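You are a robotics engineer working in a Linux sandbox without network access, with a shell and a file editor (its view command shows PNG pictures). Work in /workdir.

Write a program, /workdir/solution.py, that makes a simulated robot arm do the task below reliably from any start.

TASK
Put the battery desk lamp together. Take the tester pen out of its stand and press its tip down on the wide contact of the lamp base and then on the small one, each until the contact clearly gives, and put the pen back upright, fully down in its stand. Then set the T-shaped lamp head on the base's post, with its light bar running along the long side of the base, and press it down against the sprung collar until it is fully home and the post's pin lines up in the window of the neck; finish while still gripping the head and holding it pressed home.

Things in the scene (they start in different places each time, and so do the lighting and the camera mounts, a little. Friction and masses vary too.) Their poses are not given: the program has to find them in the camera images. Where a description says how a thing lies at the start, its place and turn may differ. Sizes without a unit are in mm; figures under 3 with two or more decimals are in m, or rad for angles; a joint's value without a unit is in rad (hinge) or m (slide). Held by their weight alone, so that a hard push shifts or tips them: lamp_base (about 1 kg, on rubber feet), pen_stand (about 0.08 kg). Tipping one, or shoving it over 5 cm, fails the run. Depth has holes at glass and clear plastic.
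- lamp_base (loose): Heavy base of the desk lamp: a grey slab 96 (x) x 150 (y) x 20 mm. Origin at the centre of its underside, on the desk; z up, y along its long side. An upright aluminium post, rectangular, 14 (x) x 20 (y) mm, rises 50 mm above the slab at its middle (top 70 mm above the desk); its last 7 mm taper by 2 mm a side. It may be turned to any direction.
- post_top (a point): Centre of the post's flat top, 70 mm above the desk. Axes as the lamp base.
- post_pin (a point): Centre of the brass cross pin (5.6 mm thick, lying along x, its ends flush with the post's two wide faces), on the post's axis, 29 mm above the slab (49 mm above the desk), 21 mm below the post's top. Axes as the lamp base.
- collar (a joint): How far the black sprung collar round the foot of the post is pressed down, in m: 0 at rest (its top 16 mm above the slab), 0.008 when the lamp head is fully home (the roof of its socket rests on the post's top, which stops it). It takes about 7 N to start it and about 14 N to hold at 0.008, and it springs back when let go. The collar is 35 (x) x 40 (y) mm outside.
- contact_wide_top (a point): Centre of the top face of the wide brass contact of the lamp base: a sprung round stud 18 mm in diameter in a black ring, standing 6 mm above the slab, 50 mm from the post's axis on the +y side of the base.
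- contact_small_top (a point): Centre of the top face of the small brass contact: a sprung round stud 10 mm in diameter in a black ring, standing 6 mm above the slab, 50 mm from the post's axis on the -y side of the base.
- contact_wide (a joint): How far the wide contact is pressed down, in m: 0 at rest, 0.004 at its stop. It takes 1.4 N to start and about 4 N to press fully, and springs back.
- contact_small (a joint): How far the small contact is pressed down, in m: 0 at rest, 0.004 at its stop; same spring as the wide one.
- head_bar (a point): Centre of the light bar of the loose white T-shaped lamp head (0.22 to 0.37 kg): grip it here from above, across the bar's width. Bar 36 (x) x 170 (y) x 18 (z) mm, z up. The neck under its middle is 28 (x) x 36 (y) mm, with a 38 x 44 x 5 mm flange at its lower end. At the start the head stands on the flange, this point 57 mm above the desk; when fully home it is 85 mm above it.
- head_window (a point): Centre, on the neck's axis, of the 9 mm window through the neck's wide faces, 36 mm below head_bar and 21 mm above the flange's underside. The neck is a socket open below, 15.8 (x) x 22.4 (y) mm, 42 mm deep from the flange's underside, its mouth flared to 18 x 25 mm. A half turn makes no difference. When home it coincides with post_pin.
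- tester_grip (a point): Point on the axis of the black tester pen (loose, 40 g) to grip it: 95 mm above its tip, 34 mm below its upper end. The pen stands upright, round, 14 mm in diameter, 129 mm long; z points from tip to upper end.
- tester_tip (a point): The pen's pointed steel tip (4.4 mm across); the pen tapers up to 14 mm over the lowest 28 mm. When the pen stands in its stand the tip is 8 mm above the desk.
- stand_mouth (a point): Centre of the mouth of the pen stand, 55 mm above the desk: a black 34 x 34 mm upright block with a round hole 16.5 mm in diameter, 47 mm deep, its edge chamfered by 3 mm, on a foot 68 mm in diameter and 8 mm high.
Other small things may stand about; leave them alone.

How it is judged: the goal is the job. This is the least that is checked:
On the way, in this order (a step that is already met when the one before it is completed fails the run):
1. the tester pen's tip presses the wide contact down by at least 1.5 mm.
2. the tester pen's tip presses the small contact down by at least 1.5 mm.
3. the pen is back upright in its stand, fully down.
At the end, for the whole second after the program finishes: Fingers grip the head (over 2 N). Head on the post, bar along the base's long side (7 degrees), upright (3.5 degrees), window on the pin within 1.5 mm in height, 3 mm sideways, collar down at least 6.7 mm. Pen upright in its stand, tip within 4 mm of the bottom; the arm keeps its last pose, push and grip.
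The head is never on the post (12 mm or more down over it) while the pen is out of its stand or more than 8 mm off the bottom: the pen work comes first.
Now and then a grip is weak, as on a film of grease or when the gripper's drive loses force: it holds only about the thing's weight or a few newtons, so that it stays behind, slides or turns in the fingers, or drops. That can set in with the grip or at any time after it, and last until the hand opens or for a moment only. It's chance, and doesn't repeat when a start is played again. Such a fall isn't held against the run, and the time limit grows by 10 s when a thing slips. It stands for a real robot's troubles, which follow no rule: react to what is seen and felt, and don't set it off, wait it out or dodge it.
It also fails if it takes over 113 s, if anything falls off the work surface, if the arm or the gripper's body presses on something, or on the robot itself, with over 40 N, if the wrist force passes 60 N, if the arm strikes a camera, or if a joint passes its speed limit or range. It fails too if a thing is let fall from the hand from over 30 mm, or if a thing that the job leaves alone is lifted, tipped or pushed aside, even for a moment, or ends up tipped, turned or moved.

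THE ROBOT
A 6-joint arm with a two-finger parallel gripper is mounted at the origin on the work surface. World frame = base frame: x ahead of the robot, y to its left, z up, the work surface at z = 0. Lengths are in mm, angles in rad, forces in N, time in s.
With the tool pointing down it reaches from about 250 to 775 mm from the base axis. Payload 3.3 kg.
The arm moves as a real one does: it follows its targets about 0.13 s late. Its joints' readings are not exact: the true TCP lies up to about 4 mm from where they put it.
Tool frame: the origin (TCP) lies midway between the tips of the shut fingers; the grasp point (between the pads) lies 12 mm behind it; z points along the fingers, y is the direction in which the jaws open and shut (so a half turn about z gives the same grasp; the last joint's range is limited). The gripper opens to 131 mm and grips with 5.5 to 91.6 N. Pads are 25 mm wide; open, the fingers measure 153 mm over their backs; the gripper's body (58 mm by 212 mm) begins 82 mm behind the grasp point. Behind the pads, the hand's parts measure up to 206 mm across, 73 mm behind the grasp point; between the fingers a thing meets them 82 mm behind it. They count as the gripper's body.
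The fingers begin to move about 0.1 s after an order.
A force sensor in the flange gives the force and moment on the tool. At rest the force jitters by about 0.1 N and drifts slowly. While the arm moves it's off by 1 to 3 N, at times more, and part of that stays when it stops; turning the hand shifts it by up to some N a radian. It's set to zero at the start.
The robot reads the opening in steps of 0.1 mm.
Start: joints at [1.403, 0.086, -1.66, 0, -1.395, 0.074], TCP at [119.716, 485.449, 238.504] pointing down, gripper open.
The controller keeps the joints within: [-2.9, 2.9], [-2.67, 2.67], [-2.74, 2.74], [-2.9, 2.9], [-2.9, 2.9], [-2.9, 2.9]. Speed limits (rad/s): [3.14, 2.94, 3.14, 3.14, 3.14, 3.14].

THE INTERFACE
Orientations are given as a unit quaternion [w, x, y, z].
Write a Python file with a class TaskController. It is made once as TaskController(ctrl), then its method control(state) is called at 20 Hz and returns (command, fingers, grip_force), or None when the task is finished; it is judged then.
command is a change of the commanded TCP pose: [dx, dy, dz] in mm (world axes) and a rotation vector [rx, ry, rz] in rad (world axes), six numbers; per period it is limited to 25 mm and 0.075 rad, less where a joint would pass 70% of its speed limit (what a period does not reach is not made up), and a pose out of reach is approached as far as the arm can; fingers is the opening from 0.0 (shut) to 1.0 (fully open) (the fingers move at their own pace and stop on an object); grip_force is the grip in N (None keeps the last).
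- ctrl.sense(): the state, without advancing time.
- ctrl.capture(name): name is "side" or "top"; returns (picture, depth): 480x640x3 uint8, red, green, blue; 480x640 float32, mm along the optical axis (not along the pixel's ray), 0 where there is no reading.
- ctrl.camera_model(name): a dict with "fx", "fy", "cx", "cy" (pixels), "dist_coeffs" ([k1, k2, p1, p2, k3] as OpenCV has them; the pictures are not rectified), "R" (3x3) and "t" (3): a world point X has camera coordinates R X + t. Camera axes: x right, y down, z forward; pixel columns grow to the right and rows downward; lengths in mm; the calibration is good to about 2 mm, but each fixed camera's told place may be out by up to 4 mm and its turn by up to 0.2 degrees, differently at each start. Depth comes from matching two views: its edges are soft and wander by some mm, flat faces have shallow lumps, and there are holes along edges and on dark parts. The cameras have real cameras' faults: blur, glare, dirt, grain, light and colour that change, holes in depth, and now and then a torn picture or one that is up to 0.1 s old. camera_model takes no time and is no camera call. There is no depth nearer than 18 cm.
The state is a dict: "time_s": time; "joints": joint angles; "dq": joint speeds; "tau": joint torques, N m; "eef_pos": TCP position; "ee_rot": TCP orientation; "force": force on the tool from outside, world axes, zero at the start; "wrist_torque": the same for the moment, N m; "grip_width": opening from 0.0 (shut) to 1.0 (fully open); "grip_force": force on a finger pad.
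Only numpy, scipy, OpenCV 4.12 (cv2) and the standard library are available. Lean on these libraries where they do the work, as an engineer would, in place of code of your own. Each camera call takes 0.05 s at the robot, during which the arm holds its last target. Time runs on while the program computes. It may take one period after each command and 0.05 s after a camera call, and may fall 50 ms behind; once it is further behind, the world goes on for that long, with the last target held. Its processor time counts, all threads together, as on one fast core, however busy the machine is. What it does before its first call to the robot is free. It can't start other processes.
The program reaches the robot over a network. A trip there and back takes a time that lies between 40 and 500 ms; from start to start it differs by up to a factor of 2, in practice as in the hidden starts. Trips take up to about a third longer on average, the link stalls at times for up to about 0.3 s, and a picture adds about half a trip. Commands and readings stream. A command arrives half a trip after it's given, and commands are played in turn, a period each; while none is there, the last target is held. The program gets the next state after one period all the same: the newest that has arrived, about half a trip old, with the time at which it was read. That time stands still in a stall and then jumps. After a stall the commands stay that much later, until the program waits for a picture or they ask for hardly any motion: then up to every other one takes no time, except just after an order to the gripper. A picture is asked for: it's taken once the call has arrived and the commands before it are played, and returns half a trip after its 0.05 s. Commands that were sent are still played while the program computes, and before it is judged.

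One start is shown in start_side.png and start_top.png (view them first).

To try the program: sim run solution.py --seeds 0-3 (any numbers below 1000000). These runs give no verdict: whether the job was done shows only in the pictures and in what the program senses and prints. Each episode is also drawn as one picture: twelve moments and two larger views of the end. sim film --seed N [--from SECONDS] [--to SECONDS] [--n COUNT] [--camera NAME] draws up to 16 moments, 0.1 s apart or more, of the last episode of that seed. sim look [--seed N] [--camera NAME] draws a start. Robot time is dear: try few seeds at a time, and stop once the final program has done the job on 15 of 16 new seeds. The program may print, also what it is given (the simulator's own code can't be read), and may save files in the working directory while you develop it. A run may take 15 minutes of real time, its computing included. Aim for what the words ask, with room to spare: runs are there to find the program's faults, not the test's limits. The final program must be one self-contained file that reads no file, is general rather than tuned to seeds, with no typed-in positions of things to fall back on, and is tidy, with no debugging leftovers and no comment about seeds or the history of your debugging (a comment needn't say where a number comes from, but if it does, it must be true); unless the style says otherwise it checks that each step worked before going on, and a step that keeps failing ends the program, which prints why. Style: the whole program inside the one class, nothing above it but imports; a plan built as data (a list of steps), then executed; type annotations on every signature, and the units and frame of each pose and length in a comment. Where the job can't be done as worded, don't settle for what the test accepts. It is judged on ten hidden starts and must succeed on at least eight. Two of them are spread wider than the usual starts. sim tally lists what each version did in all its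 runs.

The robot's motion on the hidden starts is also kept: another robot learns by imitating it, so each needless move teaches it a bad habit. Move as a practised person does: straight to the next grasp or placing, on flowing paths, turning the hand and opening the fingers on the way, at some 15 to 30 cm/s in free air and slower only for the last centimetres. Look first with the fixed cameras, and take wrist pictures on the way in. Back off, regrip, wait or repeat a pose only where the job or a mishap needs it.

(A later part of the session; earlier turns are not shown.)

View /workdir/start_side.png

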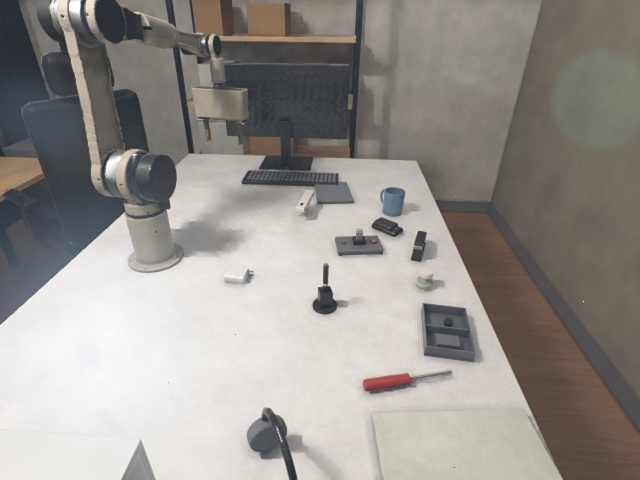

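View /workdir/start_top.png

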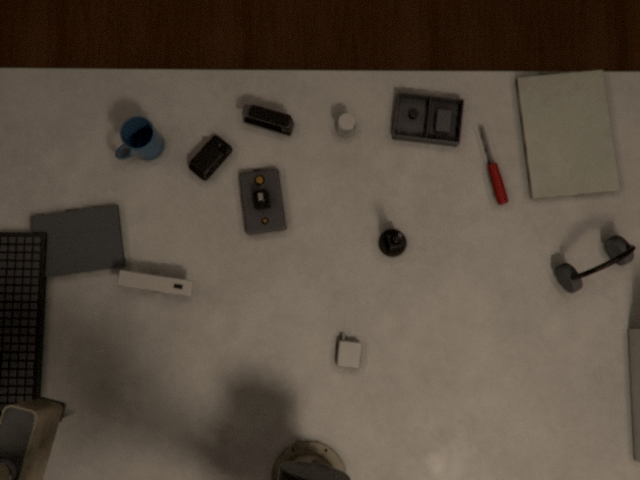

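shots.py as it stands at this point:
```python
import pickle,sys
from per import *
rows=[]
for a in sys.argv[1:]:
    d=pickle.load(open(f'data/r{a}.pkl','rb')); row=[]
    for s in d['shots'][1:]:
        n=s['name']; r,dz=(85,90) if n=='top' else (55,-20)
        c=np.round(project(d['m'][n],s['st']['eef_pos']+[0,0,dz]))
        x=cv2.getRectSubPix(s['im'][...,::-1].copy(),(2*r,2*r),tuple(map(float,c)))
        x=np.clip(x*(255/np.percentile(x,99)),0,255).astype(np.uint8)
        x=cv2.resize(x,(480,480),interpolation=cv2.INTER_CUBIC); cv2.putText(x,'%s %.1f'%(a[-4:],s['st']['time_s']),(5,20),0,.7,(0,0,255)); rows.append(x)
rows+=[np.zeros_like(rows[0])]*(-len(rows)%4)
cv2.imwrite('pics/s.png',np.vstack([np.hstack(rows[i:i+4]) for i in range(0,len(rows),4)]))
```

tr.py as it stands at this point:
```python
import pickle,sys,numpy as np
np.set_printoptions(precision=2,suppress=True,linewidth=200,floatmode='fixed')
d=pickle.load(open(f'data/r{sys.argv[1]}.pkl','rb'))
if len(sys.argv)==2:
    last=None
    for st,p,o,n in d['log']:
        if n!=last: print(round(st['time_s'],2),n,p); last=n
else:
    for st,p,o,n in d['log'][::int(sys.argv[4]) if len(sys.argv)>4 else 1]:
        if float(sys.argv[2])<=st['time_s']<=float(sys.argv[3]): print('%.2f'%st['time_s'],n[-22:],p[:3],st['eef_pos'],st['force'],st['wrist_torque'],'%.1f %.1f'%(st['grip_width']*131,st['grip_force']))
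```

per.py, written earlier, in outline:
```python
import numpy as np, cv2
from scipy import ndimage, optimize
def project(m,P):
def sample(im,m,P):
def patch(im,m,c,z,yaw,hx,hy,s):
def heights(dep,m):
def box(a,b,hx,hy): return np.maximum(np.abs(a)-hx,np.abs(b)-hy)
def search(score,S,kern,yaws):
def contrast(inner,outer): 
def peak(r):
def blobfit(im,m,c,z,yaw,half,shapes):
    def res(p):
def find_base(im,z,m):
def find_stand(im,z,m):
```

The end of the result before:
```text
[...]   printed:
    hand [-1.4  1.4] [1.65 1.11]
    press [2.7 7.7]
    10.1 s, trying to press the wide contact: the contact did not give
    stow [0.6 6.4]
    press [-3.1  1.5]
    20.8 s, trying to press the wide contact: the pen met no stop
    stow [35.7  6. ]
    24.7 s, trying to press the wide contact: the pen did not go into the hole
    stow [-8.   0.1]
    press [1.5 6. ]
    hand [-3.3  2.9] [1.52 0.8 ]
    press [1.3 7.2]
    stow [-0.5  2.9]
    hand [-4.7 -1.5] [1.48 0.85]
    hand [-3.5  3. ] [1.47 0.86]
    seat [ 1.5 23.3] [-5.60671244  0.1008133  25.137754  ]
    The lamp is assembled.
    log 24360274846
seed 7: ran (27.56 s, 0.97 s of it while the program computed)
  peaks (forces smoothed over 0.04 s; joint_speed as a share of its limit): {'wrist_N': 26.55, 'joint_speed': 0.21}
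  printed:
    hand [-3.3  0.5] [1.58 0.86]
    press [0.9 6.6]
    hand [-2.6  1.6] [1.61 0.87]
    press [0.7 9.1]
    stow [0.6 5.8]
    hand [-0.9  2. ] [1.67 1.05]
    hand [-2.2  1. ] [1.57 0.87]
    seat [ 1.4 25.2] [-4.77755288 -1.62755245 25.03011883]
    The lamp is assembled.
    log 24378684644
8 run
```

```bash
cd /workdir; python3 shots.py 24360274846 24292709392 24359891076; python3 tr.py 24360274846 4.2 10.3 2;echo; python3 tr.py 24292709392 18.5 25 3; echo;  python3 tr.py 24359891076 19.5 26 3
```

View /workdir/pics/s.png

```text
4.21 take_pen>travel>move [ 472.67 -169.85  166.85] [430.84 -94.61 176.82] [ 2.00 -3.75  0.76] [-0.14 -0.08  0.16] 55.0 0.0
4.31 take_pen>travel>move [ 480.72 -184.79  163.07] [ 443.62 -118.17  174.40] [ 2.72 -2.87  0.57] [-0.11 -0.08  0.16] 55.0 0.0
4.41 take_pen>travel>move [ 483.59 -190.11  158.70] [ 456.35 -141.63  171.94] [ 2.21 -3.59 -0.34] [-0.14 -0.08  0.17] 55.0 0.0
4.51 take_pen>travel>move [ 483.85 -190.59  155.82] [ 468.27 -163.43  169.07] [ 2.54 -6.55  0.82] [-0.24 -0.12  0.19] 55.0 0.0
4.61 take_pen>travel>move [ 483.85 -190.59  155.04] [ 476.89 -179.40  165.08] [ 3.27 -6.35  0.62] [-0.27 -0.15  0.17] 55.0 0.0
4.71 take_pen>wait [ 483.85 -190.59  155.00] [ 481.00 -187.03  160.39] [ 2.70 -5.93  0.57] [-0.24 -0.11  0.18] 55.0 0.0
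4.81 take_pen>wait [ 483.85 -190.59  155.00] [ 482.09 -188.97  157.16] [ 2.99 -5.36 -0.15] [-0.17 -0.08  0.17] 55.0 0.0
5.22 take_pen>move [ 483.89 -190.63  154.07] [ 483.82 -190.10  155.78] [ 2.44 -5.00  0.05] [-0.14 -0.08  0.19] 55.0 0.0
5.32 take_pen>move [ 484.12 -190.86  148.98] [ 483.84 -190.25  155.58] [ 2.75 -5.16  0.14] [-0.16 -0.06  0.18] 55.0 0.0
5.42 take_pen>move [ 484.58 -191.31  138.61] [ 483.88 -190.36  155.41] [ 2.22 -5.19  0.23] [-0.15 -0.04  0.19] 54.1 0.0
5.52 take_pen>move [ 485.03 -191.76  125.80] [ 484.80 -190.71  154.73] [ 2.57 -4.95  1.23] [-0.16 -0.05  0.19] 42.5 0.0
5.62 take_pen>move [ 485.25 -191.98  112.84] [ 487.19 -191.63  151.63] [ 3.58 -4.55  2.19] [-0.18 -0.10  0.20] 40.3 0.0
5.72 take_pen>move [ 485.29 -192.02  101.02] [ 487.31 -191.93  142.26] [ 2.78 -4.95  1.88] [-0.16 -0.07  0.20] 40.1 0.0
5.82 take_pen>move [ 485.29 -192.02   93.52] [ 486.13 -191.88  128.72] [ 1.81 -5.40  0.97] [-0.17 -0.07  0.20] 39.9 0.0
5.92 take_pen>move [ 485.29 -192.02   91.14] [ 485.45 -191.83  115.04] [ 2.70 -5.28  0.30] [-0.17 -0.06  0.19] 39.9 0.0
6.02 take_pen>close_on [ 485.29 -192.02   91.00] [ 485.08 -191.78  103.16] [ 2.29 -5.93 -0.25] [-0.15 -0.07  0.19] 39.9 0.0
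6.12 take_pen>close_on [ 485.29 -192.02   91.00] [ 484.77 -191.68   95.15] [ 2.04 -5.62 -0.16] [-0.15 -0.06  0.18] 39.9 0.0
6.22 take_pen>close_on [ 485.29 -192.02   91.00] [ 484.92 -191.74   92.02] [ 2.62 -5.03  0.16] [-0.17 -0.06  0.19] 39.9 0.0
6.32 take_pen>close_on [ 485.29 -192.02   91.00] [ 485.43 -191.90   91.75] [ 3.11 -4.91  0.16] [-0.17 -0.07  0.19] 33.6 0.0
6.42 ss_contact>travel>move [ 485.29 -192.02   91.02] [ 485.63 -191.98   91.74] [ 2.72 -5.90  0.60] [-0.25 -0.08  0.19] 13.6 20.2
6.52 ss_contact>travel>move [ 485.29 -192.02   91.26] [ 485.69 -191.98   91.77] [ 2.82 -5.24  0.18] [-0.19 -0.04  0.20] 13.4 18.0
6.62 ss_contact>travel>move [ 485.29 -192.02   91.99] [ 485.60 -191.95   91.67] [ 2.89 -5.17  2.25] [-0.20 -0.08  0.17] 13.4 18.0
6.72 ss_contact>travel>move [ 485.29 -192.02   93.95] [ 485.59 -191.97   91.69] [ 2.55 -5.26  2.38] [-0.20 -0.09  0.19] 13.4 18.0
6.82 ss_contact>travel>move [ 485.29 -192.02   99.78] [ 485.60 -191.96   91.68] [ 2.82 -5.39  2.31] [-0.21 -0.08  0.18] 13.4 18.0
6.92 ss_contact>travel>move [ 485.29 -192.02  110.40] [ 485.60 -191.95   91.67] [ 2.61 -5.48  2.56] [-0.20 -0.07  0.20] 13.4 18.0
7.02 ss_contact>travel>move [ 485.29 -192.02  123.25] [ 485.11 -191.79   91.75] [ 3.28 -5.47  0.35] [-0.21 -0.18  0.20] 13.4 18.0
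7.12 ss_contact>travel>move [ 485.39 -191.89  136.18] [ 482.16 -190.85   95.07] [ 2.12 -4.38 -1.70] [-0.15 -0.09  0.20] 13.4 18.0
7.22 ss_contact>travel>move [ 487.52 -189.05  147.64] [ 482.85 -191.09  106.02] [ 2.94 -5.21 -1.80] [-0.16 -0.10  0.20] 13.4 18.0
7.32 ss_contact>travel>move [ 495.50 -178.46  154.90] [ 484.75 -191.69  120.65] [ 2.57 -4.23  0.55] [-0.16 -0.10  0.19] 13.4 18.0
7.42 ss_contact>travel>move [ 509.42 -159.96  157.88] [ 485.66 -191.98  134.63] [ 2.90 -4.08  0.56] [-0.15 -0.09  0.20] 13.4 18.0
7.52 ss_contact>travel>move [ 525.53 -138.57  159.29] [ 487.58 -190.47  146.37] [ 1.92 -7.59 -0.89] [-0.29 -0.01  0.20] 13.4 18.0
7.62 ss_contact>travel>move [ 541.74 -117.02  160.61] [ 495.15 -181.08  155.21] [ 1.72 -7.52 -1.31] [-0.28  0.00  0.19] 13.4 18.0
7.72 ss_contact>travel>move [557.96 -95.48 161.93] [ 508.51 -164.19  161.28] [ 2.49 -6.41  1.52] [-0.22 -0.04  0.19] 13.4 18.0
7.82 ss_contact>travel>move [574.18 -73.93 163.26] [ 523.90 -143.64  163.42] [ 2.66 -5.97 -0.17] [-0.19 -0.07  0.21] 13.4 18.0
7.92 ss_contact>travel>move [590.40 -52.39 164.58] [ 539.80 -122.10  164.49] [ 2.33 -6.05 -0.32] [-0.17 -0.07  0.20] 13.4 18.0
8.02 ss_contact>travel>move [606.62 -30.84 165.91] [ 555.96 -100.47  165.78] [ 3.31 -5.33 -1.30] [-0.17 -0.06  0.20] 13.4 18.0
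8.12 ss_contact>travel>move [622.84  -9.30 167.23] [572.21 -78.85 167.17] [ 1.78 -5.61 -0.12] [-0.16 -0.07  0.18] 13.4 18.0
8.22 ss_contact>travel>move [639.05  12.25 168.56] [588.45 -57.24 168.60] [ 2.80 -5.55 -0.66] [-0.18 -0.07  0.20] 13.4 18.0
8.32 ss_contact>travel>move [655.24  33.76 169.68] [604.66 -35.68 170.03] [ 2.71 -6.06  0.44] [-0.17 -0.06  0.19] 13.4 18.0
8.42 ss_contact>travel>move [670.82  54.44 167.95] [620.89 -14.08 171.45] [ 2.50 -4.20 -0.16] [-0.16 -0.07  0.19] 13.4 18.0
8.52 ss_contact>travel>move [684.46  72.57 158.61] [637.13   7.48 172.89] [ 2.14 -4.82  0.36] [-0.18 -0.07  0.19] 13.4 18.0
8.62 ss_contact>travel>move [694.61  86.06 142.88] [653.37  28.99 173.95] [ 2.54 -5.78  0.18] [-0.17 -0.06  0.19] 13.4 18.0
8.72 ss_contact>travel>move [699.94  93.14 128.78] [669.44  49.76 172.54] [ 2.65 -5.56  2.51] [-0.13 -0.08  0.21] 13.4 18.0
8.82 ss_contact>travel>move [701.33  94.98 120.21] [683.56  68.30 164.77] [ 3.15 -5.28  1.19] [-0.10 -0.15  0.18] 13.4 18.0
8.92 ss_contact>travel>move [701.39  95.06 115.85] [691.77  82.16 150.49] [ 2.74 -4.61  0.36] [-0.08 -0.10  0.18] 13.4 18.0
9.02 ss_contact>travel>move [701.39  95.06 114.21] [697.57  90.55 135.30] [ 4.23 -3.19  0.45] [-0.10 -0.13  0.19] 13.4 18.0
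9.12 ss_contact>travel>move [701.39  95.06 114.00] [700.23  93.83 124.76] [ 2.56 -4.59 -1.61] [-0.14 -0.08  0.18] 13.4 18.0
9.22 ress_contact>feel_down [701.39  95.06 112.40] [702.55  94.79 120.91] [ 3.28 -5.92 -0.38] [-0.17 -0.12  0.19] 13.4 18.0
9.32 ress_contact>feel_down [701.39  95.06 110.80] [702.82  94.91 118.73] [ 3.12 -5.72  0.19] [-0.17 -0.08  0.19] 13.4 18.0
9.42 ress_contact>feel_down [701.39  95.06 109.50] [702.35  95.00 116.88] [ 3.33 -5.58 -0.50] [-0.18 -0.06  0.20] 13.4 18.0
9.52 ress_contact>feel_down [701.39  95.06 108.50] [702.08  95.16 114.68] [ 2.67 -5.65 -0.07] [-0.18 -0.07  0.20] 13.4 18.0
9.62 ress_contact>feel_down [701.39  95.06 107.50] [701.75  95.26 112.35] [ 3.04 -5.29  0.21] [-0.18 -0.08  0.20] 13.4 18.0
9.72 ress_contact>feel_down [701.39  95.06 106.50] [701.53  95.30 110.49] [ 2.81 -5.32 -0.66] [-0.17 -0.06  0.20] 13.4 18.0
9.82 ress_contact>feel_down [701.39  95.06 105.50] [701.59  95.35 109.44] [ 2.53 -5.29  1.50] [-0.20 -0.04  0.20] 13.4 18.0
9.92 ress_contact>feel_down [701.39  95.06 104.85] [701.69  95.39 108.60] [ 2.33 -5.12  2.24] [-0.22 -0.02  0.20] 13.4 18.0
10.02 ress_contact>feel_down [701.39  95.06 106.46] [701.74  95.38 107.69] [ 2.77 -5.13  7.62] [-0.21 -0.02  0.18] 13.4 18.0
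10.12 retake_pen>wait [701.39  95.06 106.46] [702.21  95.47 107.60] [ 2.06 -5.32  9.43] [-0.27  0.10  0.18] 13.4 18.0
10.22 retake_pen>wait [701.39  95.06 106.46] [702.44  95.53 107.51] [ 2.28 -5.46 11.54] [-0.29  0.15  0.19] 13.4 18.0

18.52 take_head>wait [ 456.06 -407.08   43.00] [ 456.74 -406.40   45.70] [-8.61  2.26  0.37] [-0.00  0.06 -0.06] 66.0 0.0
18.95 mount_head>travel>move [ 456.06 -407.08   43.09] [ 456.41 -407.21   44.04] [-7.83  2.73  2.90] [ 0.19  0.03 -0.06] 35.7 45.0
19.10 mount_head>travel>move [ 456.06 -407.08   43.99] [ 456.41 -407.19   43.96] [-7.66  2.21  1.42] [ 0.00 -0.03 -0.09] 35.9 13.4
19.25 mount_head>travel>move [ 456.17 -406.87   48.15] [ 456.12 -406.99   43.44] [-8.12  0.60  1.48] [-0.24  0.06 -0.07] 35.9 9.5
19.40 mount_head>travel>move [ 460.60 -397.86   59.24] [ 456.12 -406.98   43.45] [-8.03  0.99  0.91] [-0.22  0.06 -0.05] 35.9 9.5
19.55 mount_head>travel>move [ 474.83 -368.94   68.67] [ 455.33 -406.36   43.84] [-7.72  0.99 -1.61] [-0.20 -0.01 -0.04] 35.9 9.5
19.70 mount_head>travel>move [ 492.38 -333.29   75.94] [ 456.48 -401.02   53.29] [-11.09  -1.15  -0.65] [-0.33  0.27 -0.06] 35.9 9.5
19.85 mount_head>travel>move [ 509.97 -297.53   83.18] [ 470.34 -378.97   65.44] [-9.17  1.28 -3.68] [-0.10  0.09 -0.08] 35.6 45.0
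20.00 mount_head>travel>move [ 527.57 -261.78   90.41] [ 487.15 -344.42   73.05] [-9.61  2.99 -3.39] [ 0.02  0.05 -0.08] 35.6 45.0
20.15 mount_head>travel>move [ 545.17 -226.03   97.65] [ 505.02 -308.61   80.35] [-10.19   4.32  -2.47] [-0.00  0.04 -0.11] 35.6 45.0
20.30 mount_head>travel>move [ 562.76 -190.28  104.89] [ 522.51 -272.70   87.32] [-9.08  4.46 -4.10] [ 0.01 -0.02 -0.12] 35.6 45.0
20.45 mount_head>travel>move [ 580.36 -154.52  112.13] [ 537.33 -235.92   92.13] [-7.79  6.66 -6.07] [ 0.04  0.08 -0.13] 35.6 45.0
20.60 mount_head>travel>move [ 597.95 -118.77  119.37] [ 555.26 -200.50   99.85] [-9.92  5.39 -4.83] [ 0.03  0.04 -0.15] 35.6 45.0
20.75 mount_head>travel>move [615.53 -83.05 126.33] [ 574.03 -165.21  110.25] [-8.49  7.20 -4.34] [ 0.03  0.02 -0.15] 35.6 45.0
20.90 mount_head>travel>move [630.20 -53.24 129.26] [ 591.93 -129.67  117.98] [-9.24  4.91 -4.51] [ 0.03  0.04 -0.17] 35.6 45.0
21.05 mount_head>travel>move [635.07 -43.36 127.50] [609.64 -94.24 124.85] [-6.92  8.72 -3.37] [ 0.07  0.02 -0.16] 35.6 45.0
21.20 mount_head>travel>move [635.19 -43.10 127.00] [625.57 -63.12 128.94] [-6.86 11.34 -4.49] [ 0.23 -0.07 -0.19] 35.6 45.0
21.35 mount_head>wait [635.19 -43.10 127.00] [632.67 -47.98 127.72] [-6.36 10.26 -3.74] [ 0.19 -0.03 -0.19] 35.6 45.0
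22.06 mount_head>move [635.30 -43.07 126.15] [635.17 -42.91 127.38] [-6.68  9.19 -3.76] [ 0.03  0.01 -0.20] 35.6 45.0
22.21 mount_head>move [635.82 -42.94 122.01] [635.24 -42.83 127.40] [-6.32  9.25 -3.51] [ 0.03  0.02 -0.17] 35.6 45.0
22.36 mount_head>move [636.40 -42.79 117.39] [635.13 -42.77 126.90] [-6.37  9.11 -3.09] [ 0.05  0.02 -0.18] 35.6 45.0
22.51 mount_head>move [636.58 -42.74 116.03] [635.62 -42.96 124.69] [-6.53  8.82 -2.89] [ 0.02 -0.00 -0.18] 35.6 45.0
22.66 mount_head>feel_down [636.58 -42.74 115.00] [637.60 -42.76 120.57] [-5.88  9.00 -2.88] [ 0.04  0.00 -0.18] 35.6 45.0
22.81 mount_head>feel_down [636.58 -42.74 113.50] [637.12 -42.72 117.29] [-5.11  9.28 -3.17] [-0.04 -0.20 -0.16] 35.6 45.0
22.96 mount_head>feel_down [636.58 -42.74 112.00] [637.10 -42.73 116.32] [-5.42  9.47 -2.48] [-0.02 -0.21 -0.16] 35.6 45.0
23.11 mount_head>feel_down [636.58 -42.74 110.50] [637.16 -42.73 114.76] [-4.57  9.10 -3.03] [-0.14 -0.50 -0.17] 35.6 45.0
23.26 mount_head>feel_down [636.89 -42.74 109.00] [637.22 -42.73 113.11] [-3.22  8.59 -2.83] [-0.20 -0.72 -0.19] 35.6 45.0
23.41 mount_head>feel_down [637.10 -42.75 107.50] [637.20 -42.71 111.55] [-2.93  8.16 -2.32] [-0.26 -0.93 -0.19] 35.6 45.0
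23.56 mount_head>feel_down [637.21 -42.77 105.40] [637.22 -42.76 109.99] [-2.98  8.48 -2.61] [-0.27 -0.95 -0.20] 35.6 45.0
23.71 mount_head>feel_down [637.29 -42.77 103.00] [637.29 -42.72 108.34] [-2.45  8.16 -2.61] [-0.28 -0.93 -0.19] 35.6 45.0
23.86 mount_head>feel_down [637.32 -42.77 101.00] [637.30 -42.72 106.34] [-3.28  8.41 -2.29] [-0.25 -0.87 -0.21] 35.6 45.0
24.01 mount_head>feel_down [637.36 -42.76  95.00] [637.31 -42.74 103.91] [-2.98  8.76 -2.34] [-0.24 -0.87 -0.21] 35.6 45.0
24.16 mount_head>feel_down [637.38 -42.76  89.00] [637.37 -42.74 101.54] [-3.90  8.37 -1.87] [-0.21 -0.73 -0.20] 35.6 45.0
24.31 mount_head>feel_down [637.39 -42.76  83.00] [637.38 -42.71  96.70] [-3.01  8.01 -2.34] [-0.19 -0.72 -0.20] 35.6 45.0
24.46 mount_head>feel_down [637.25 -42.77  80.70] [637.44 -42.76  91.16] [-5.96  7.59  6.45] [-0.27 -0.14 -0.19] 35.6 45.0
24.61 press_head>feel_down [636.87 -42.75  78.90] [637.50 -42.75  86.10] [-7.22  8.08 10.04] [-0.25  0.23 -0.19] 35.6 45.0
24.76 regrip_on_post>release [636.87 -42.75  81.84] [637.61 -42.77  84.89] [-13.32   9.22  36.50] [ 0.02  1.66 -0.18] 35.6 45.0
24.91 regrip_on_post>release [636.87 -42.75  81.84] [637.63 -42.76  84.80] [-15.54   9.12  39.61] [ 0.09  2.20 -0.18] 35.6 45.0

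19.56 mount_head>travel>move [ 487.65 -339.99   44.67] [ 488.00 -340.09   44.06] [1.56 6.50 7.26] [ 0.30 -0.00 -0.08] 35.7 45.0
19.71 mount_head>travel>move [ 488.21 -338.68   51.33] [ 487.99 -340.08   44.06] [1.40 6.91 7.52] [ 0.29  0.00 -0.08] 35.7 45.0
19.85 mount_head>travel>move [ 495.14 -322.62   62.86] [ 488.01 -340.08   44.07] [1.51 6.60 7.22] [ 0.29  0.00 -0.06] 35.7 45.0
20.00 mount_head>travel>move [ 509.72 -288.83   70.92] [ 485.87 -338.29   46.22] [ 1.31  4.34 -3.13] [ 0.06  0.05 -0.06] 35.7 45.0
20.15 mount_head>travel>move [ 525.52 -252.22   78.01] [ 493.34 -324.52   58.96] [ 1.84  5.21 -1.05] [ 0.01  0.00 -0.07] 35.7 45.0
20.31 mount_head>travel>move [ 541.32 -215.61   85.11] [ 509.70 -291.97   69.78] [ 1.86  5.12 -1.63] [ 0.15 -0.06 -0.07] 35.7 45.0
20.45 mount_head>travel>move [ 557.11 -179.00   92.21] [ 524.41 -257.39   76.34] [ 2.12  5.49 -1.86] [ 0.18 -0.07 -0.06] 35.7 45.0
20.60 mount_head>travel>move [ 572.91 -142.39   99.30] [ 538.20 -219.95   81.66] [ 2.64  5.19 -2.45] [ 0.19 -0.06 -0.07] 35.7 45.0
20.75 mount_head>travel>move [ 588.71 -105.77  106.40] [ 552.88 -183.15   87.71] [ 2.54  5.94 -3.23] [ 0.17 -0.08 -0.07] 35.7 45.0
20.91 mount_head>travel>move [604.50 -69.16 113.50] [ 570.72 -144.94   97.90] [ 2.53  4.75 -2.11] [ 0.20 -0.09 -0.09] 35.7 45.0
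21.06 mount_head>travel>move [620.30 -32.55 120.59] [ 587.23 -108.56  106.57] [ 3.05  6.31 -2.89] [ 0.20 -0.08 -0.08] 35.7 45.0
21.21 mount_head>travel>move [636.11   4.09 127.28] [603.07 -72.07 113.47] [ 3.69  6.30 -2.80] [ 0.17 -0.09 -0.07] 35.7 45.0
21.36 mount_head>travel>move [651.35  39.42 130.35] [619.04 -35.57 120.57] [ 2.96  7.42 -2.35] [ 0.20 -0.10 -0.10] 35.7 45.0
21.51 mount_head>travel>move [659.80  58.99 128.44] [635.18   0.94 127.14] [ 1.93  7.74 -1.98] [ 0.18 -0.10 -0.09] 35.7 45.0
21.66 mount_head>travel>move [660.77  61.25 127.04] [650.42  35.05 130.14] [ 5.26  8.24 -2.15] [ 0.32 -0.17 -0.09] 35.7 45.0
21.80 mount_head>wait [660.77  61.25 127.00] [658.38  54.20 128.19] [ 4.26  7.81 -2.10] [ 0.34 -0.21 -0.09] 35.7 45.0
22.44 mount_head>move [660.79  61.30 126.72] [660.75  61.40 127.41] [ 4.32  6.61 -2.63] [ 0.21 -0.15 -0.09] 35.7 45.0
22.60 mount_head>move [661.02  61.80 123.77] [660.80  61.57 127.42] [ 4.43  6.38 -2.48] [ 0.18 -0.14 -0.10] 35.7 45.0
22.74 mount_head>move [661.41  62.68 118.66] [660.74  61.69 127.13] [ 4.34  6.32 -1.38] [ 0.18 -0.12 -0.10] 35.8 19.0
22.90 mount_head>move [661.60  63.10 116.19] [660.55  62.12 125.10] [ 4.14  6.05 -2.29] [ 0.17 -0.09 -0.08] 35.7 45.0
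23.04 mount_head>feel_down [661.62  63.13 115.50] [662.74  63.19 121.44] [ 4.74  6.83 -1.88] [ 0.22 -0.14 -0.10] 35.7 45.0
23.20 mount_head>feel_down [661.62  63.13 114.00] [661.79  63.48 117.28] [ 4.31  6.57 -2.62] [ 0.19 -0.12 -0.08] 35.7 45.0
23.34 mount_head>feel_down [661.62  63.13 112.50] [661.91  63.34 116.34] [ 4.33  6.28 -2.13] [ 0.19 -0.15 -0.07] 35.7 45.0
23.49 mount_head>feel_down [661.62  63.13 111.00] [661.84  63.36 114.82] [ 4.41  6.42 -2.29] [ 0.20 -0.13 -0.10] 35.7 45.0
23.64 mount_head>feel_down [661.62  63.13 109.50] [661.73  63.33 113.09] [ 4.59  6.46 -2.58] [ 0.20 -0.15 -0.09] 35.7 45.0
23.79 mount_head>feel_down [661.62  63.13 108.00] [661.74  63.33 111.56] [ 4.51  6.05 -2.11] [ 0.21 -0.17 -0.08] 35.7 45.0
23.95 mount_head>feel_down [661.62  63.13 106.20] [661.74  63.36 109.94] [ 4.46  6.40 -2.19] [ 0.23 -0.18 -0.09] 35.7 45.0
24.09 mount_head>feel_down [661.62  63.13 103.80] [661.85  63.37 108.59] [ 4.80  6.76 -1.62] [ 0.28 -0.27 -0.09] 35.7 45.0
24.24 mount_head>feel_down [661.62  63.13 101.40] [661.88  63.37 106.80] [ 5.01  6.99 -2.19] [ 0.30 -0.32 -0.09] 35.7 45.0
24.40 mount_head>feel_down [661.62  63.13  97.00] [661.88  63.36 104.26] [ 5.56  7.09 -2.09] [ 0.36 -0.40 -0.10] 35.7 45.0
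24.55 mount_head>feel_down [661.79  63.29  91.00] [661.89  63.37 101.91] [ 5.65  7.10 -1.98] [ 0.37 -0.40 -0.10] 35.7 45.0
24.69 mount_head>feel_down [661.85  63.34  85.00] [661.89  63.38  97.78] [ 5.76  7.89 -2.08] [ 0.35 -0.39 -0.09] 35.7 45.0
24.84 mount_head>feel_down [661.91  63.38  80.85] [661.91  63.39  91.58] [ 5.71  6.89 -1.78] [ 0.39 -0.46 -0.08] 35.7 45.0
24.99 press_head>feel_down [661.91  63.38  79.05] [661.97  63.41  85.87] [4.02 5.96 5.64] [ 0.26 -0.10 -0.08] 35.7 45.0
25.15 press_head>feel_down [661.73  63.37  77.25] [662.04  63.42  82.56] [2.38 6.08 8.34] [ 0.11  0.29 -0.10] 35.7 45.0
25.30 press_head>feel_down [661.41  63.36  75.45] [662.07  63.45  80.95] [1.55 6.08 9.28] [ 0.08  0.52 -0.11] 35.7 45.0
25.45 press_head>feel_down [661.21  63.34  73.65] [662.04  63.41  79.38] [ 1.40  6.27 10.72] [ 0.10  0.51 -0.11] 35.7 45.0
25.60 regrip_on_post>release [661.10  63.33  75.83] [662.07  63.42  78.88] [-1.78  6.26 23.66] [ 0.14  1.34 -0.11] 35.7 45.0
25.75 regrip_on_post>release [661.10  63.33  75.83] [662.10  63.42  78.79] [-4.40  6.43 33.59] [ 0.20  1.98 -0.12] 35.7 45.0
25.89 regrip_on_post>move [661.10  63.33  76.10] [662.20  63.49  77.37] [ 5.42  6.31 -0.19] [ 0.23 -0.18 -0.09] 43.5 0.0
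```

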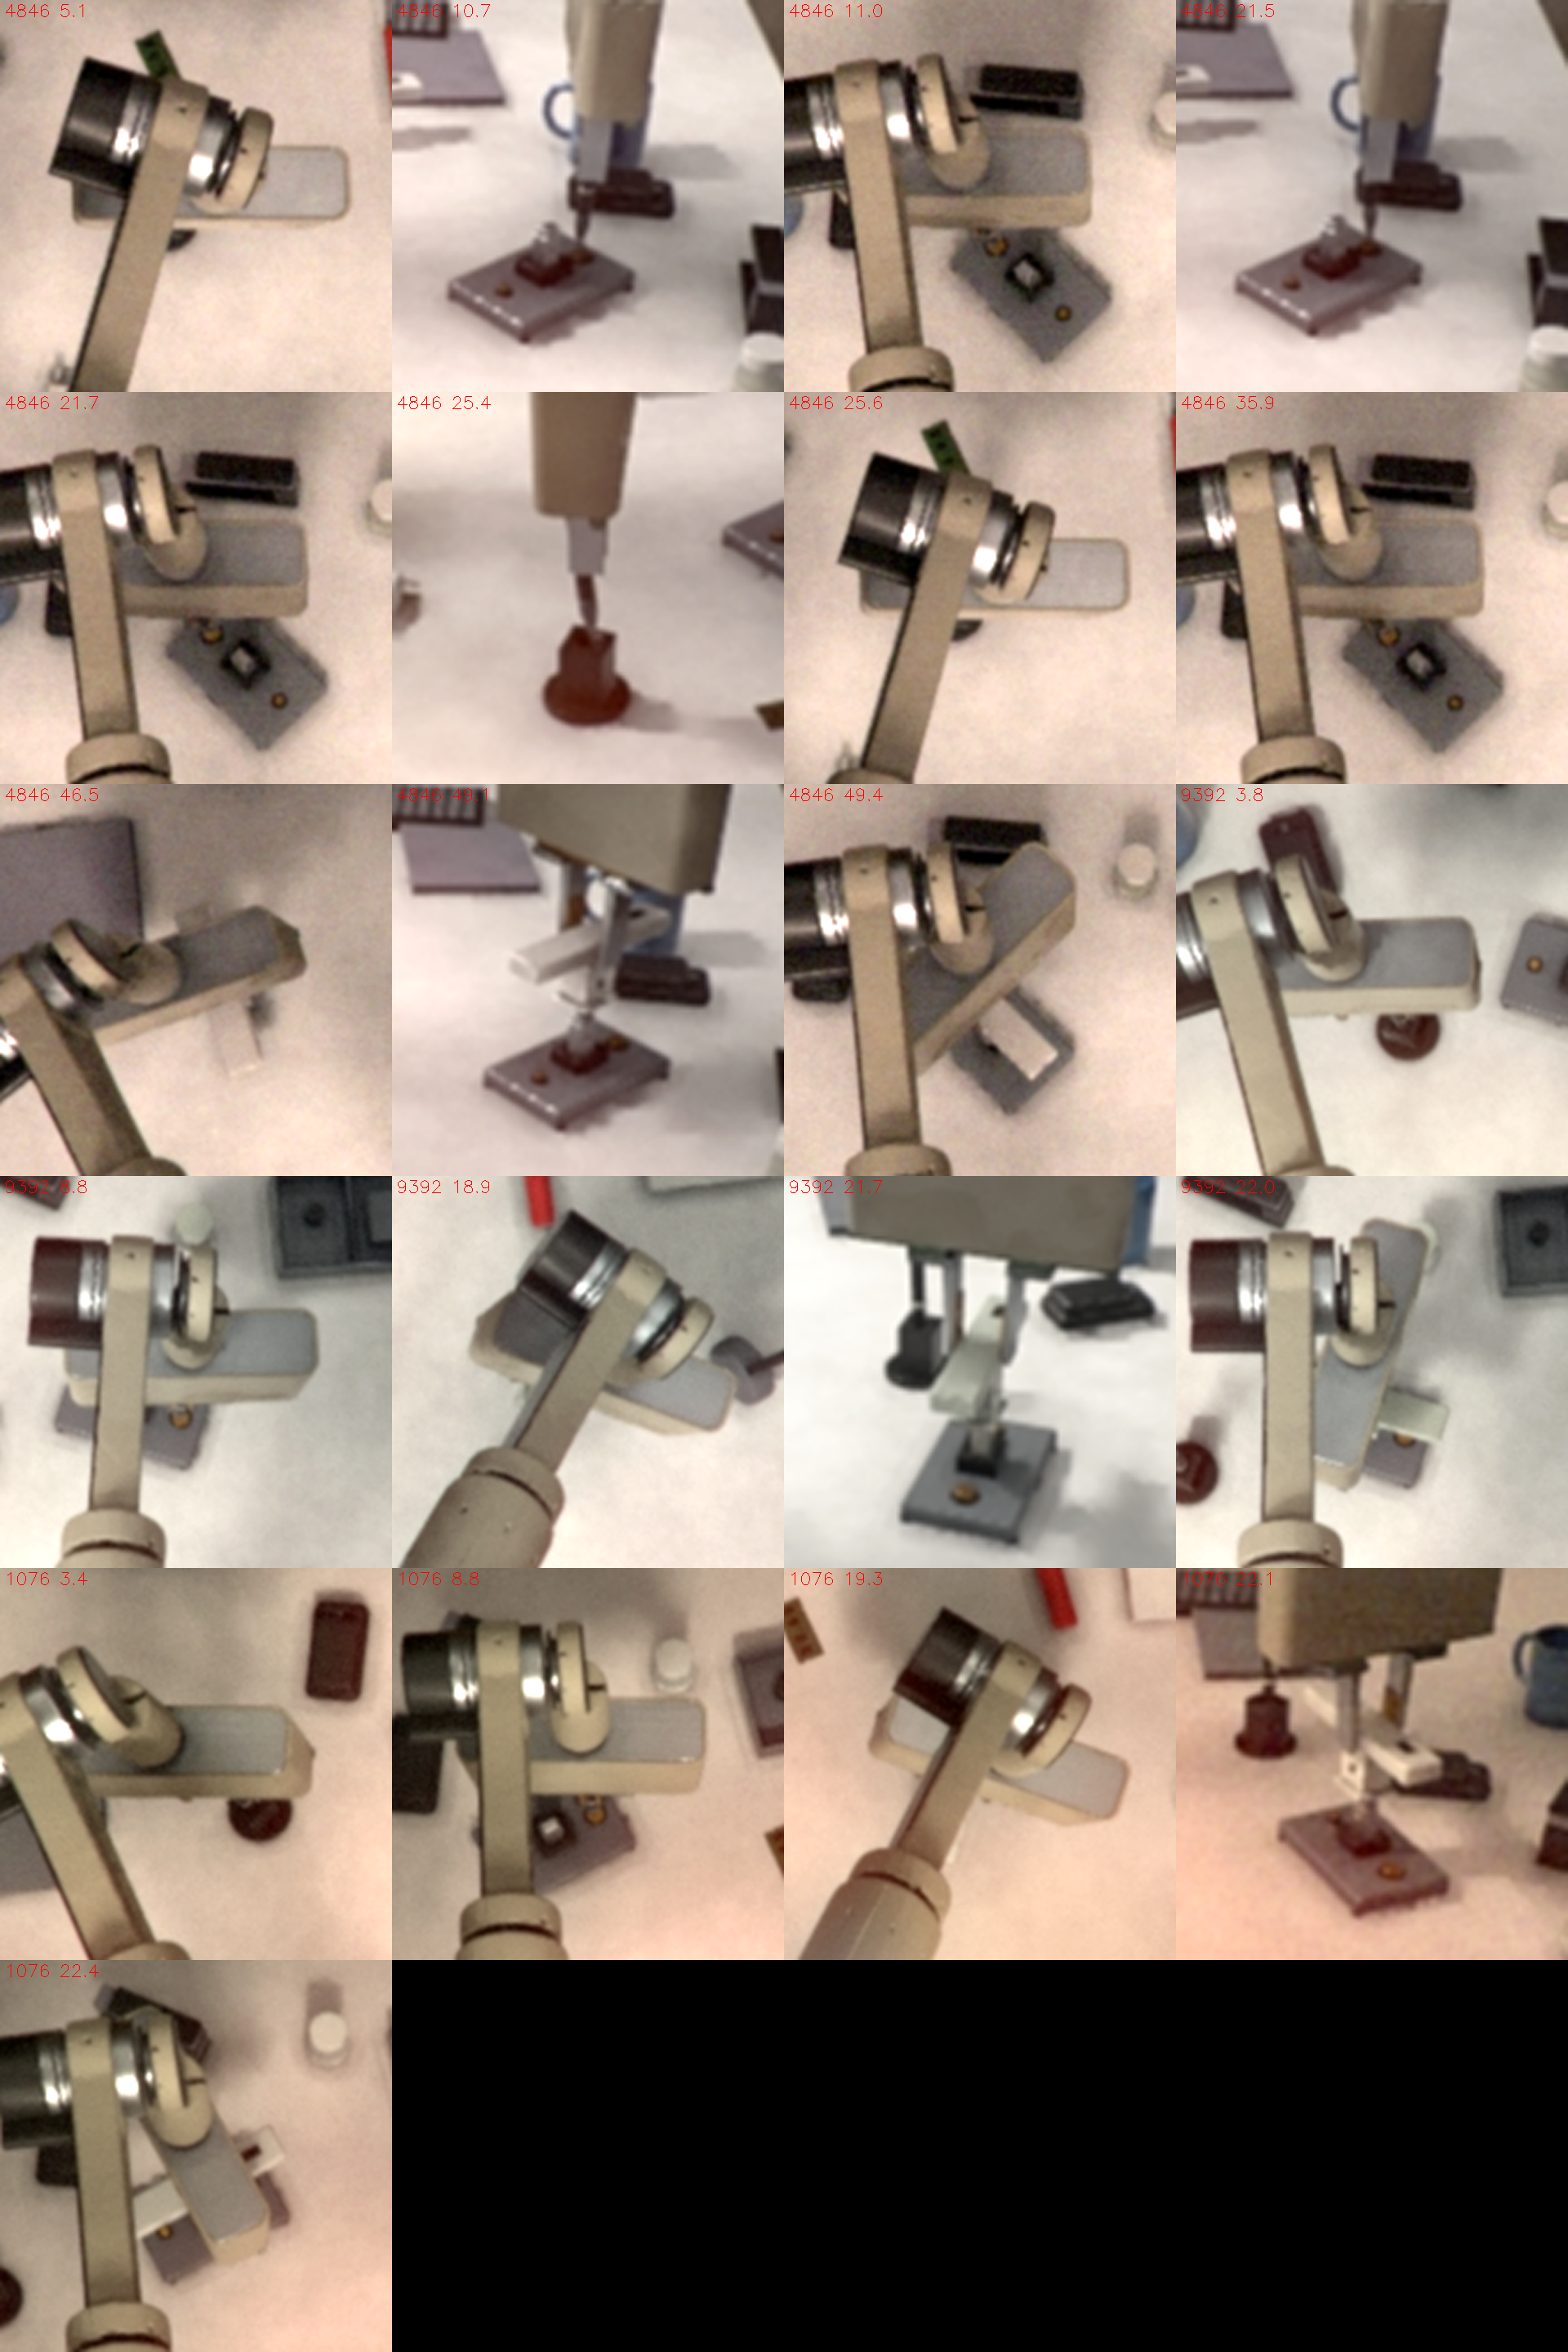

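```bash
cd /workdir; cat > t7.py <<'E'
import pickle,sys
from per import *
d=pickle.load(open(f'data/r24360274846.pkl','rb')); T=[]
for k in (2,3,4,5,8):
    s=d['shots'][k]; n=s['name']; b=s['vars']['base']; w=np.array([*(b[:2]+50*np.array([np.cos(b[2]),np.sin(b[2])])),26])
    c=project(d['m'][n],w+[0,0,25]); r=24
    x=cv2.getRectSubPix(s['im'][...,::-1].copy(),(2*r,2*r),tuple(map(float,c)))
    x=np.clip(x*(255/np.percentile(x,97)),0,255).astype(np.uint8); T.append(cv2.resize(x,(620,620),interpolation=cv2.INTER_CUBIC)); print(n,s['st']['eef_pos'],w,s['vars']['shift'],s['st']['wrist_torque'])
cv2.imwrite('pics/g.png',np.vstack([np.hstack(T[:3]),np.hstack(T[3:]+[T[0]*0])]))
E
python3 t7.py; python3 tr.py 24360274846 14.2 21 3
```

View /workdir/pics/g.png

```text
side [702.42955376  95.52699686 107.48267361] [699.94846865  96.49097685  26.        ] [-1.44393244  1.42868023] [-0.30597064  0.14610154  0.1912738 ]
top [702.44073133  95.50486127 107.50209997] [699.94846865  96.49097685  26.        ] [-1.44393244  1.42868023] [-0.3043709   0.15760965  0.17717645]
side [701.4647506   95.23274418 101.07034975] [699.94846865  96.49097685  26.        ] [-1.44393244  1.42868023] [-0.10618659 -0.04447921  0.19950414]
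top [701.46429959  95.25530661 101.07550948] [699.94846865  96.49097685  26.        ] [-1.44393244  1.42868023] [-0.12206913 -0.05110469  0.20045639]
top [701.97878183  95.29590164 106.47527205] [699.94846865  96.49097685  26.        ] [-1.44393244  1.42868023] [-0.14427733  0.31906191  0.19178498]
14.28 pen>stow_pen>feel_down [ 485.29 -192.02   92.40] [ 485.29 -191.84  101.24] [ 2.57 -5.75  0.19] [-0.15 -0.03  0.19] 13.4 18.0
14.43 pen>stow_pen>feel_down [ 485.29 -192.02   90.65] [ 485.06 -191.77   95.74] [ 2.01 -5.07 -0.00] [-0.17 -0.06  0.19] 13.4 18.0
14.57 pen>stow_pen>feel_down [ 485.29 -192.02   90.20] [ 485.38 -191.89   93.26] [ 2.33 -5.44  0.14] [-0.15  0.00  0.18] 13.4 18.0
14.72 pen>stow_pen>feel_down [ 485.29 -192.02   90.73] [ 485.47 -191.90   91.57] [ 2.48 -4.99  6.62] [-0.09  0.03  0.19] 13.4 18.0
14.88 e_pen>stow_pen>release [ 485.29 -192.02   90.73] [ 485.62 -191.97   91.51] [ 1.45 -4.62  7.31] [0.01 0.30 0.19] 13.4 18.0
15.03 e_pen>stow_pen>release [ 485.29 -192.02   90.73] [ 485.62 -191.95   91.50] [ 1.11 -4.81  5.92] [-0.02  0.24  0.20] 13.8 2.6
15.18 take_pen>take_pen>move [ 485.29 -192.02   90.80] [ 485.51 -191.90   91.21] [ 2.62 -5.37  0.31] [-0.17 -0.07  0.21] 39.1 0.0
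15.32 take_pen>take_pen>move [ 485.29 -192.02   90.97] [ 485.46 -191.91   91.13] [ 2.73 -5.37  0.60] [-0.17 -0.07  0.20] 44.4 0.0
15.47 _pen>take_pen>close_on [ 485.29 -192.02   91.00] [ 485.46 -191.89   91.13] [ 2.79 -5.22  0.86] [-0.16 -0.05  0.19] 40.2 0.0
15.62 _pen>take_pen>close_on [ 485.29 -192.02   91.00] [ 485.47 -191.78   91.10] [ 2.75 -5.35  0.76] [-0.17 -0.07  0.19] 40.1 0.0
15.78 _pen>take_pen>close_on [ 485.29 -192.02   91.00] [ 485.49 -191.78   91.13] [ 2.97 -5.02  0.92] [-0.18 -0.08  0.18] 33.6 0.0
15.93 ss_contact>travel>move [ 485.29 -192.02   91.09] [ 485.49 -191.78   91.10] [ 3.03 -5.43  0.39] [-0.20 -0.09  0.19] 13.4 18.0
16.07 ss_contact>travel>move [ 485.29 -192.02   91.99] [ 485.49 -191.75   91.10] [ 2.90 -5.10  0.56] [-0.13 -0.08  0.21] 13.6 13.7
16.23 ss_contact>travel>move [ 485.29 -192.02   96.23] [ 485.49 -191.77   91.11] [ 2.66 -5.16  0.34] [-0.12 -0.09  0.18] 13.7 10.6
16.38 ss_contact>travel>move [ 485.29 -192.02  110.40] [ 485.33 -191.72   91.10] [ 3.18 -5.25  0.49] [-0.18 -0.14  0.19] 13.7 10.6
16.52 ss_contact>travel>move [ 485.29 -192.02  129.75] [ 482.43 -190.79   92.59] [ 3.02 -5.24 -1.06] [-0.16 -0.09  0.20] 13.7 10.6
16.68 ss_contact>travel>move [ 487.52 -189.05  147.64] [ 483.44 -191.12  107.05] [ 3.37 -4.86 -0.89] [-0.17 -0.08  0.19] 13.7 10.6
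16.82 ss_contact>travel>move [ 501.92 -169.92  156.78] [ 485.39 -191.71  128.16] [ 3.02 -4.25 -0.03] [-0.17 -0.09  0.18] 13.7 10.6
16.98 ss_contact>travel>move [ 525.53 -138.57  159.29] [ 487.57 -190.36  146.45] [ 1.01 -7.47  0.43] [-0.29 -0.01  0.19] 13.7 10.6
17.05 ss_contact>travel>move [ 549.85 -106.25  161.27] [ 492.62 -184.13  153.12] [ 0.90 -7.98 -0.67] [-0.28  0.01  0.20] 13.7 10.6
17.27 ss_contact>travel>move [574.18 -73.93 163.26] [ 521.71 -146.88  163.05] [ 3.98 -2.81  0.53] [-0.00 -0.23  0.19] 13.7 10.6
17.43 ss_contact>travel>move [598.51 -41.61 165.25] [ 530.51 -131.71  161.58] [ 0.90 -5.84 -1.31] [-0.28  0.05  0.19] 13.7 10.6
17.57 ss_contact>travel>move [622.84  -9.30 167.23] [ 552.43 -103.43  163.39] [ 4.47 -6.33 -1.33] [-0.18 -0.08  0.19] 13.7 10.6
17.73 ss_contact>travel>move [647.16  23.02 169.20] [576.81 -71.26 165.30] [ 3.61 -4.95 -0.45] [-0.17 -0.06  0.20] 13.7 10.6
17.88 ss_contact>travel>move [670.82  54.44 167.95] [601.09 -38.84 167.28] [ 4.65 -5.18  0.43] [-0.17 -0.08  0.20] 13.7 10.6
18.02 ss_contact>travel>move [690.09  80.05 151.09] [625.44  -6.49 169.34] [ 2.21 -5.49 -0.67] [-0.17 -0.06  0.19] 13.7 10.6
18.18 ss_contact>travel>move [699.94  93.14 128.78] [649.83  25.78 171.20] [ 3.14 -7.41  0.10] [-0.15 -0.08  0.19] 13.7 10.6
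18.32 ss_contact>travel>move [701.39  95.06 117.62] [673.64  56.63 168.04] [ 1.99 -4.96  0.01] [-0.13 -0.10  0.19] 13.7 10.6
18.48 ss_contact>travel>move [701.39  95.06 114.21] [689.57  80.55 150.29] [ 3.15 -3.56  0.63] [-0.10 -0.08  0.19] 13.7 10.6
18.62 ress_contact>feel_down [701.39  95.06 113.20] [697.68  92.37 128.43] [ 4.28 -4.63 -1.20] [-0.09 -0.13  0.19] 13.7 10.6
18.77 ress_contact>feel_down [701.39  95.06 110.80] [701.68  94.88 120.05] [ 3.20 -4.93  0.18] [-0.15 -0.07  0.18] 13.7 10.6
18.93 ress_contact>feel_down [701.39  95.06 109.00] [702.65  95.13 117.77] [ 2.29 -5.12  0.41] [-0.18 -0.09  0.21] 13.7 10.6
19.07 ress_contact>feel_down [701.39  95.06 107.50] [702.00  95.26 114.17] [ 2.56 -5.11  0.29] [-0.18 -0.07  0.20] 13.7 10.6
19.23 ress_contact>feel_down [701.39  95.06 106.00] [701.55  95.40 110.86] [ 2.48 -5.13 -0.59] [-0.18 -0.08  0.20] 13.7 10.6
19.38 ress_contact>feel_down [701.39  95.06 104.85] [701.57  95.51 109.12] [ 2.91 -5.27  1.44] [-0.18 -0.06  0.21] 13.7 10.6
19.52 ress_contact>feel_down [701.39  95.06 104.40] [701.59  95.48 107.59] [ 2.54 -5.11  1.57] [-0.18 -0.04  0.18] 13.7 10.6
19.68 ress_contact>feel_down [701.39  95.06 103.95] [701.48  95.36 105.86] [ 3.04 -5.04  1.54] [-0.13 -0.07  0.20] 13.7 10.6
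19.82 ress_contact>feel_down [701.39  95.06 103.50] [701.43  95.37 104.95] [ 2.98 -5.24  1.34] [-0.16 -0.05  0.21] 13.7 10.6
19.98 ress_contact>feel_down [701.39  95.06 103.05] [701.47  95.37 104.51] [ 2.59 -5.05  1.66] [-0.16 -0.03  0.18] 13.7 10.6
20.12 ress_contact>feel_down [701.39  95.06 102.60] [701.47  95.32 104.05] [ 2.68 -4.86  1.51] [-0.12 -0.05  0.21] 13.7 10.6
20.27 ress_contact>feel_down [701.39  95.06 102.15] [701.46  95.27 103.58] [ 2.30 -4.73  1.56] [-0.12 -0.05  0.20] 13.7 10.6
20.43 ress_contact>feel_down [701.39  95.06 101.70] [701.46  95.26 103.13] [ 2.60 -4.78  1.84] [-0.12 -0.02  0.17] 13.7 10.6
20.57 ress_contact>feel_down [701.39  95.06 101.25] [701.46  95.27 102.68] [ 2.85 -5.20  1.95] [-0.13 -0.03  0.18] 13.7 10.6
20.73 ress_contact>feel_down [701.39  95.06 100.80] [701.45  95.26 102.21] [ 2.65 -5.11  1.53] [-0.11 -0.05  0.20] 13.7 10.6
20.88 retake_pen>wait [701.39  95.06 100.65] [701.46  95.27 101.78] [ 2.52 -5.16  1.59] [-0.11 -0.03  0.21] 13.7 10.6
```

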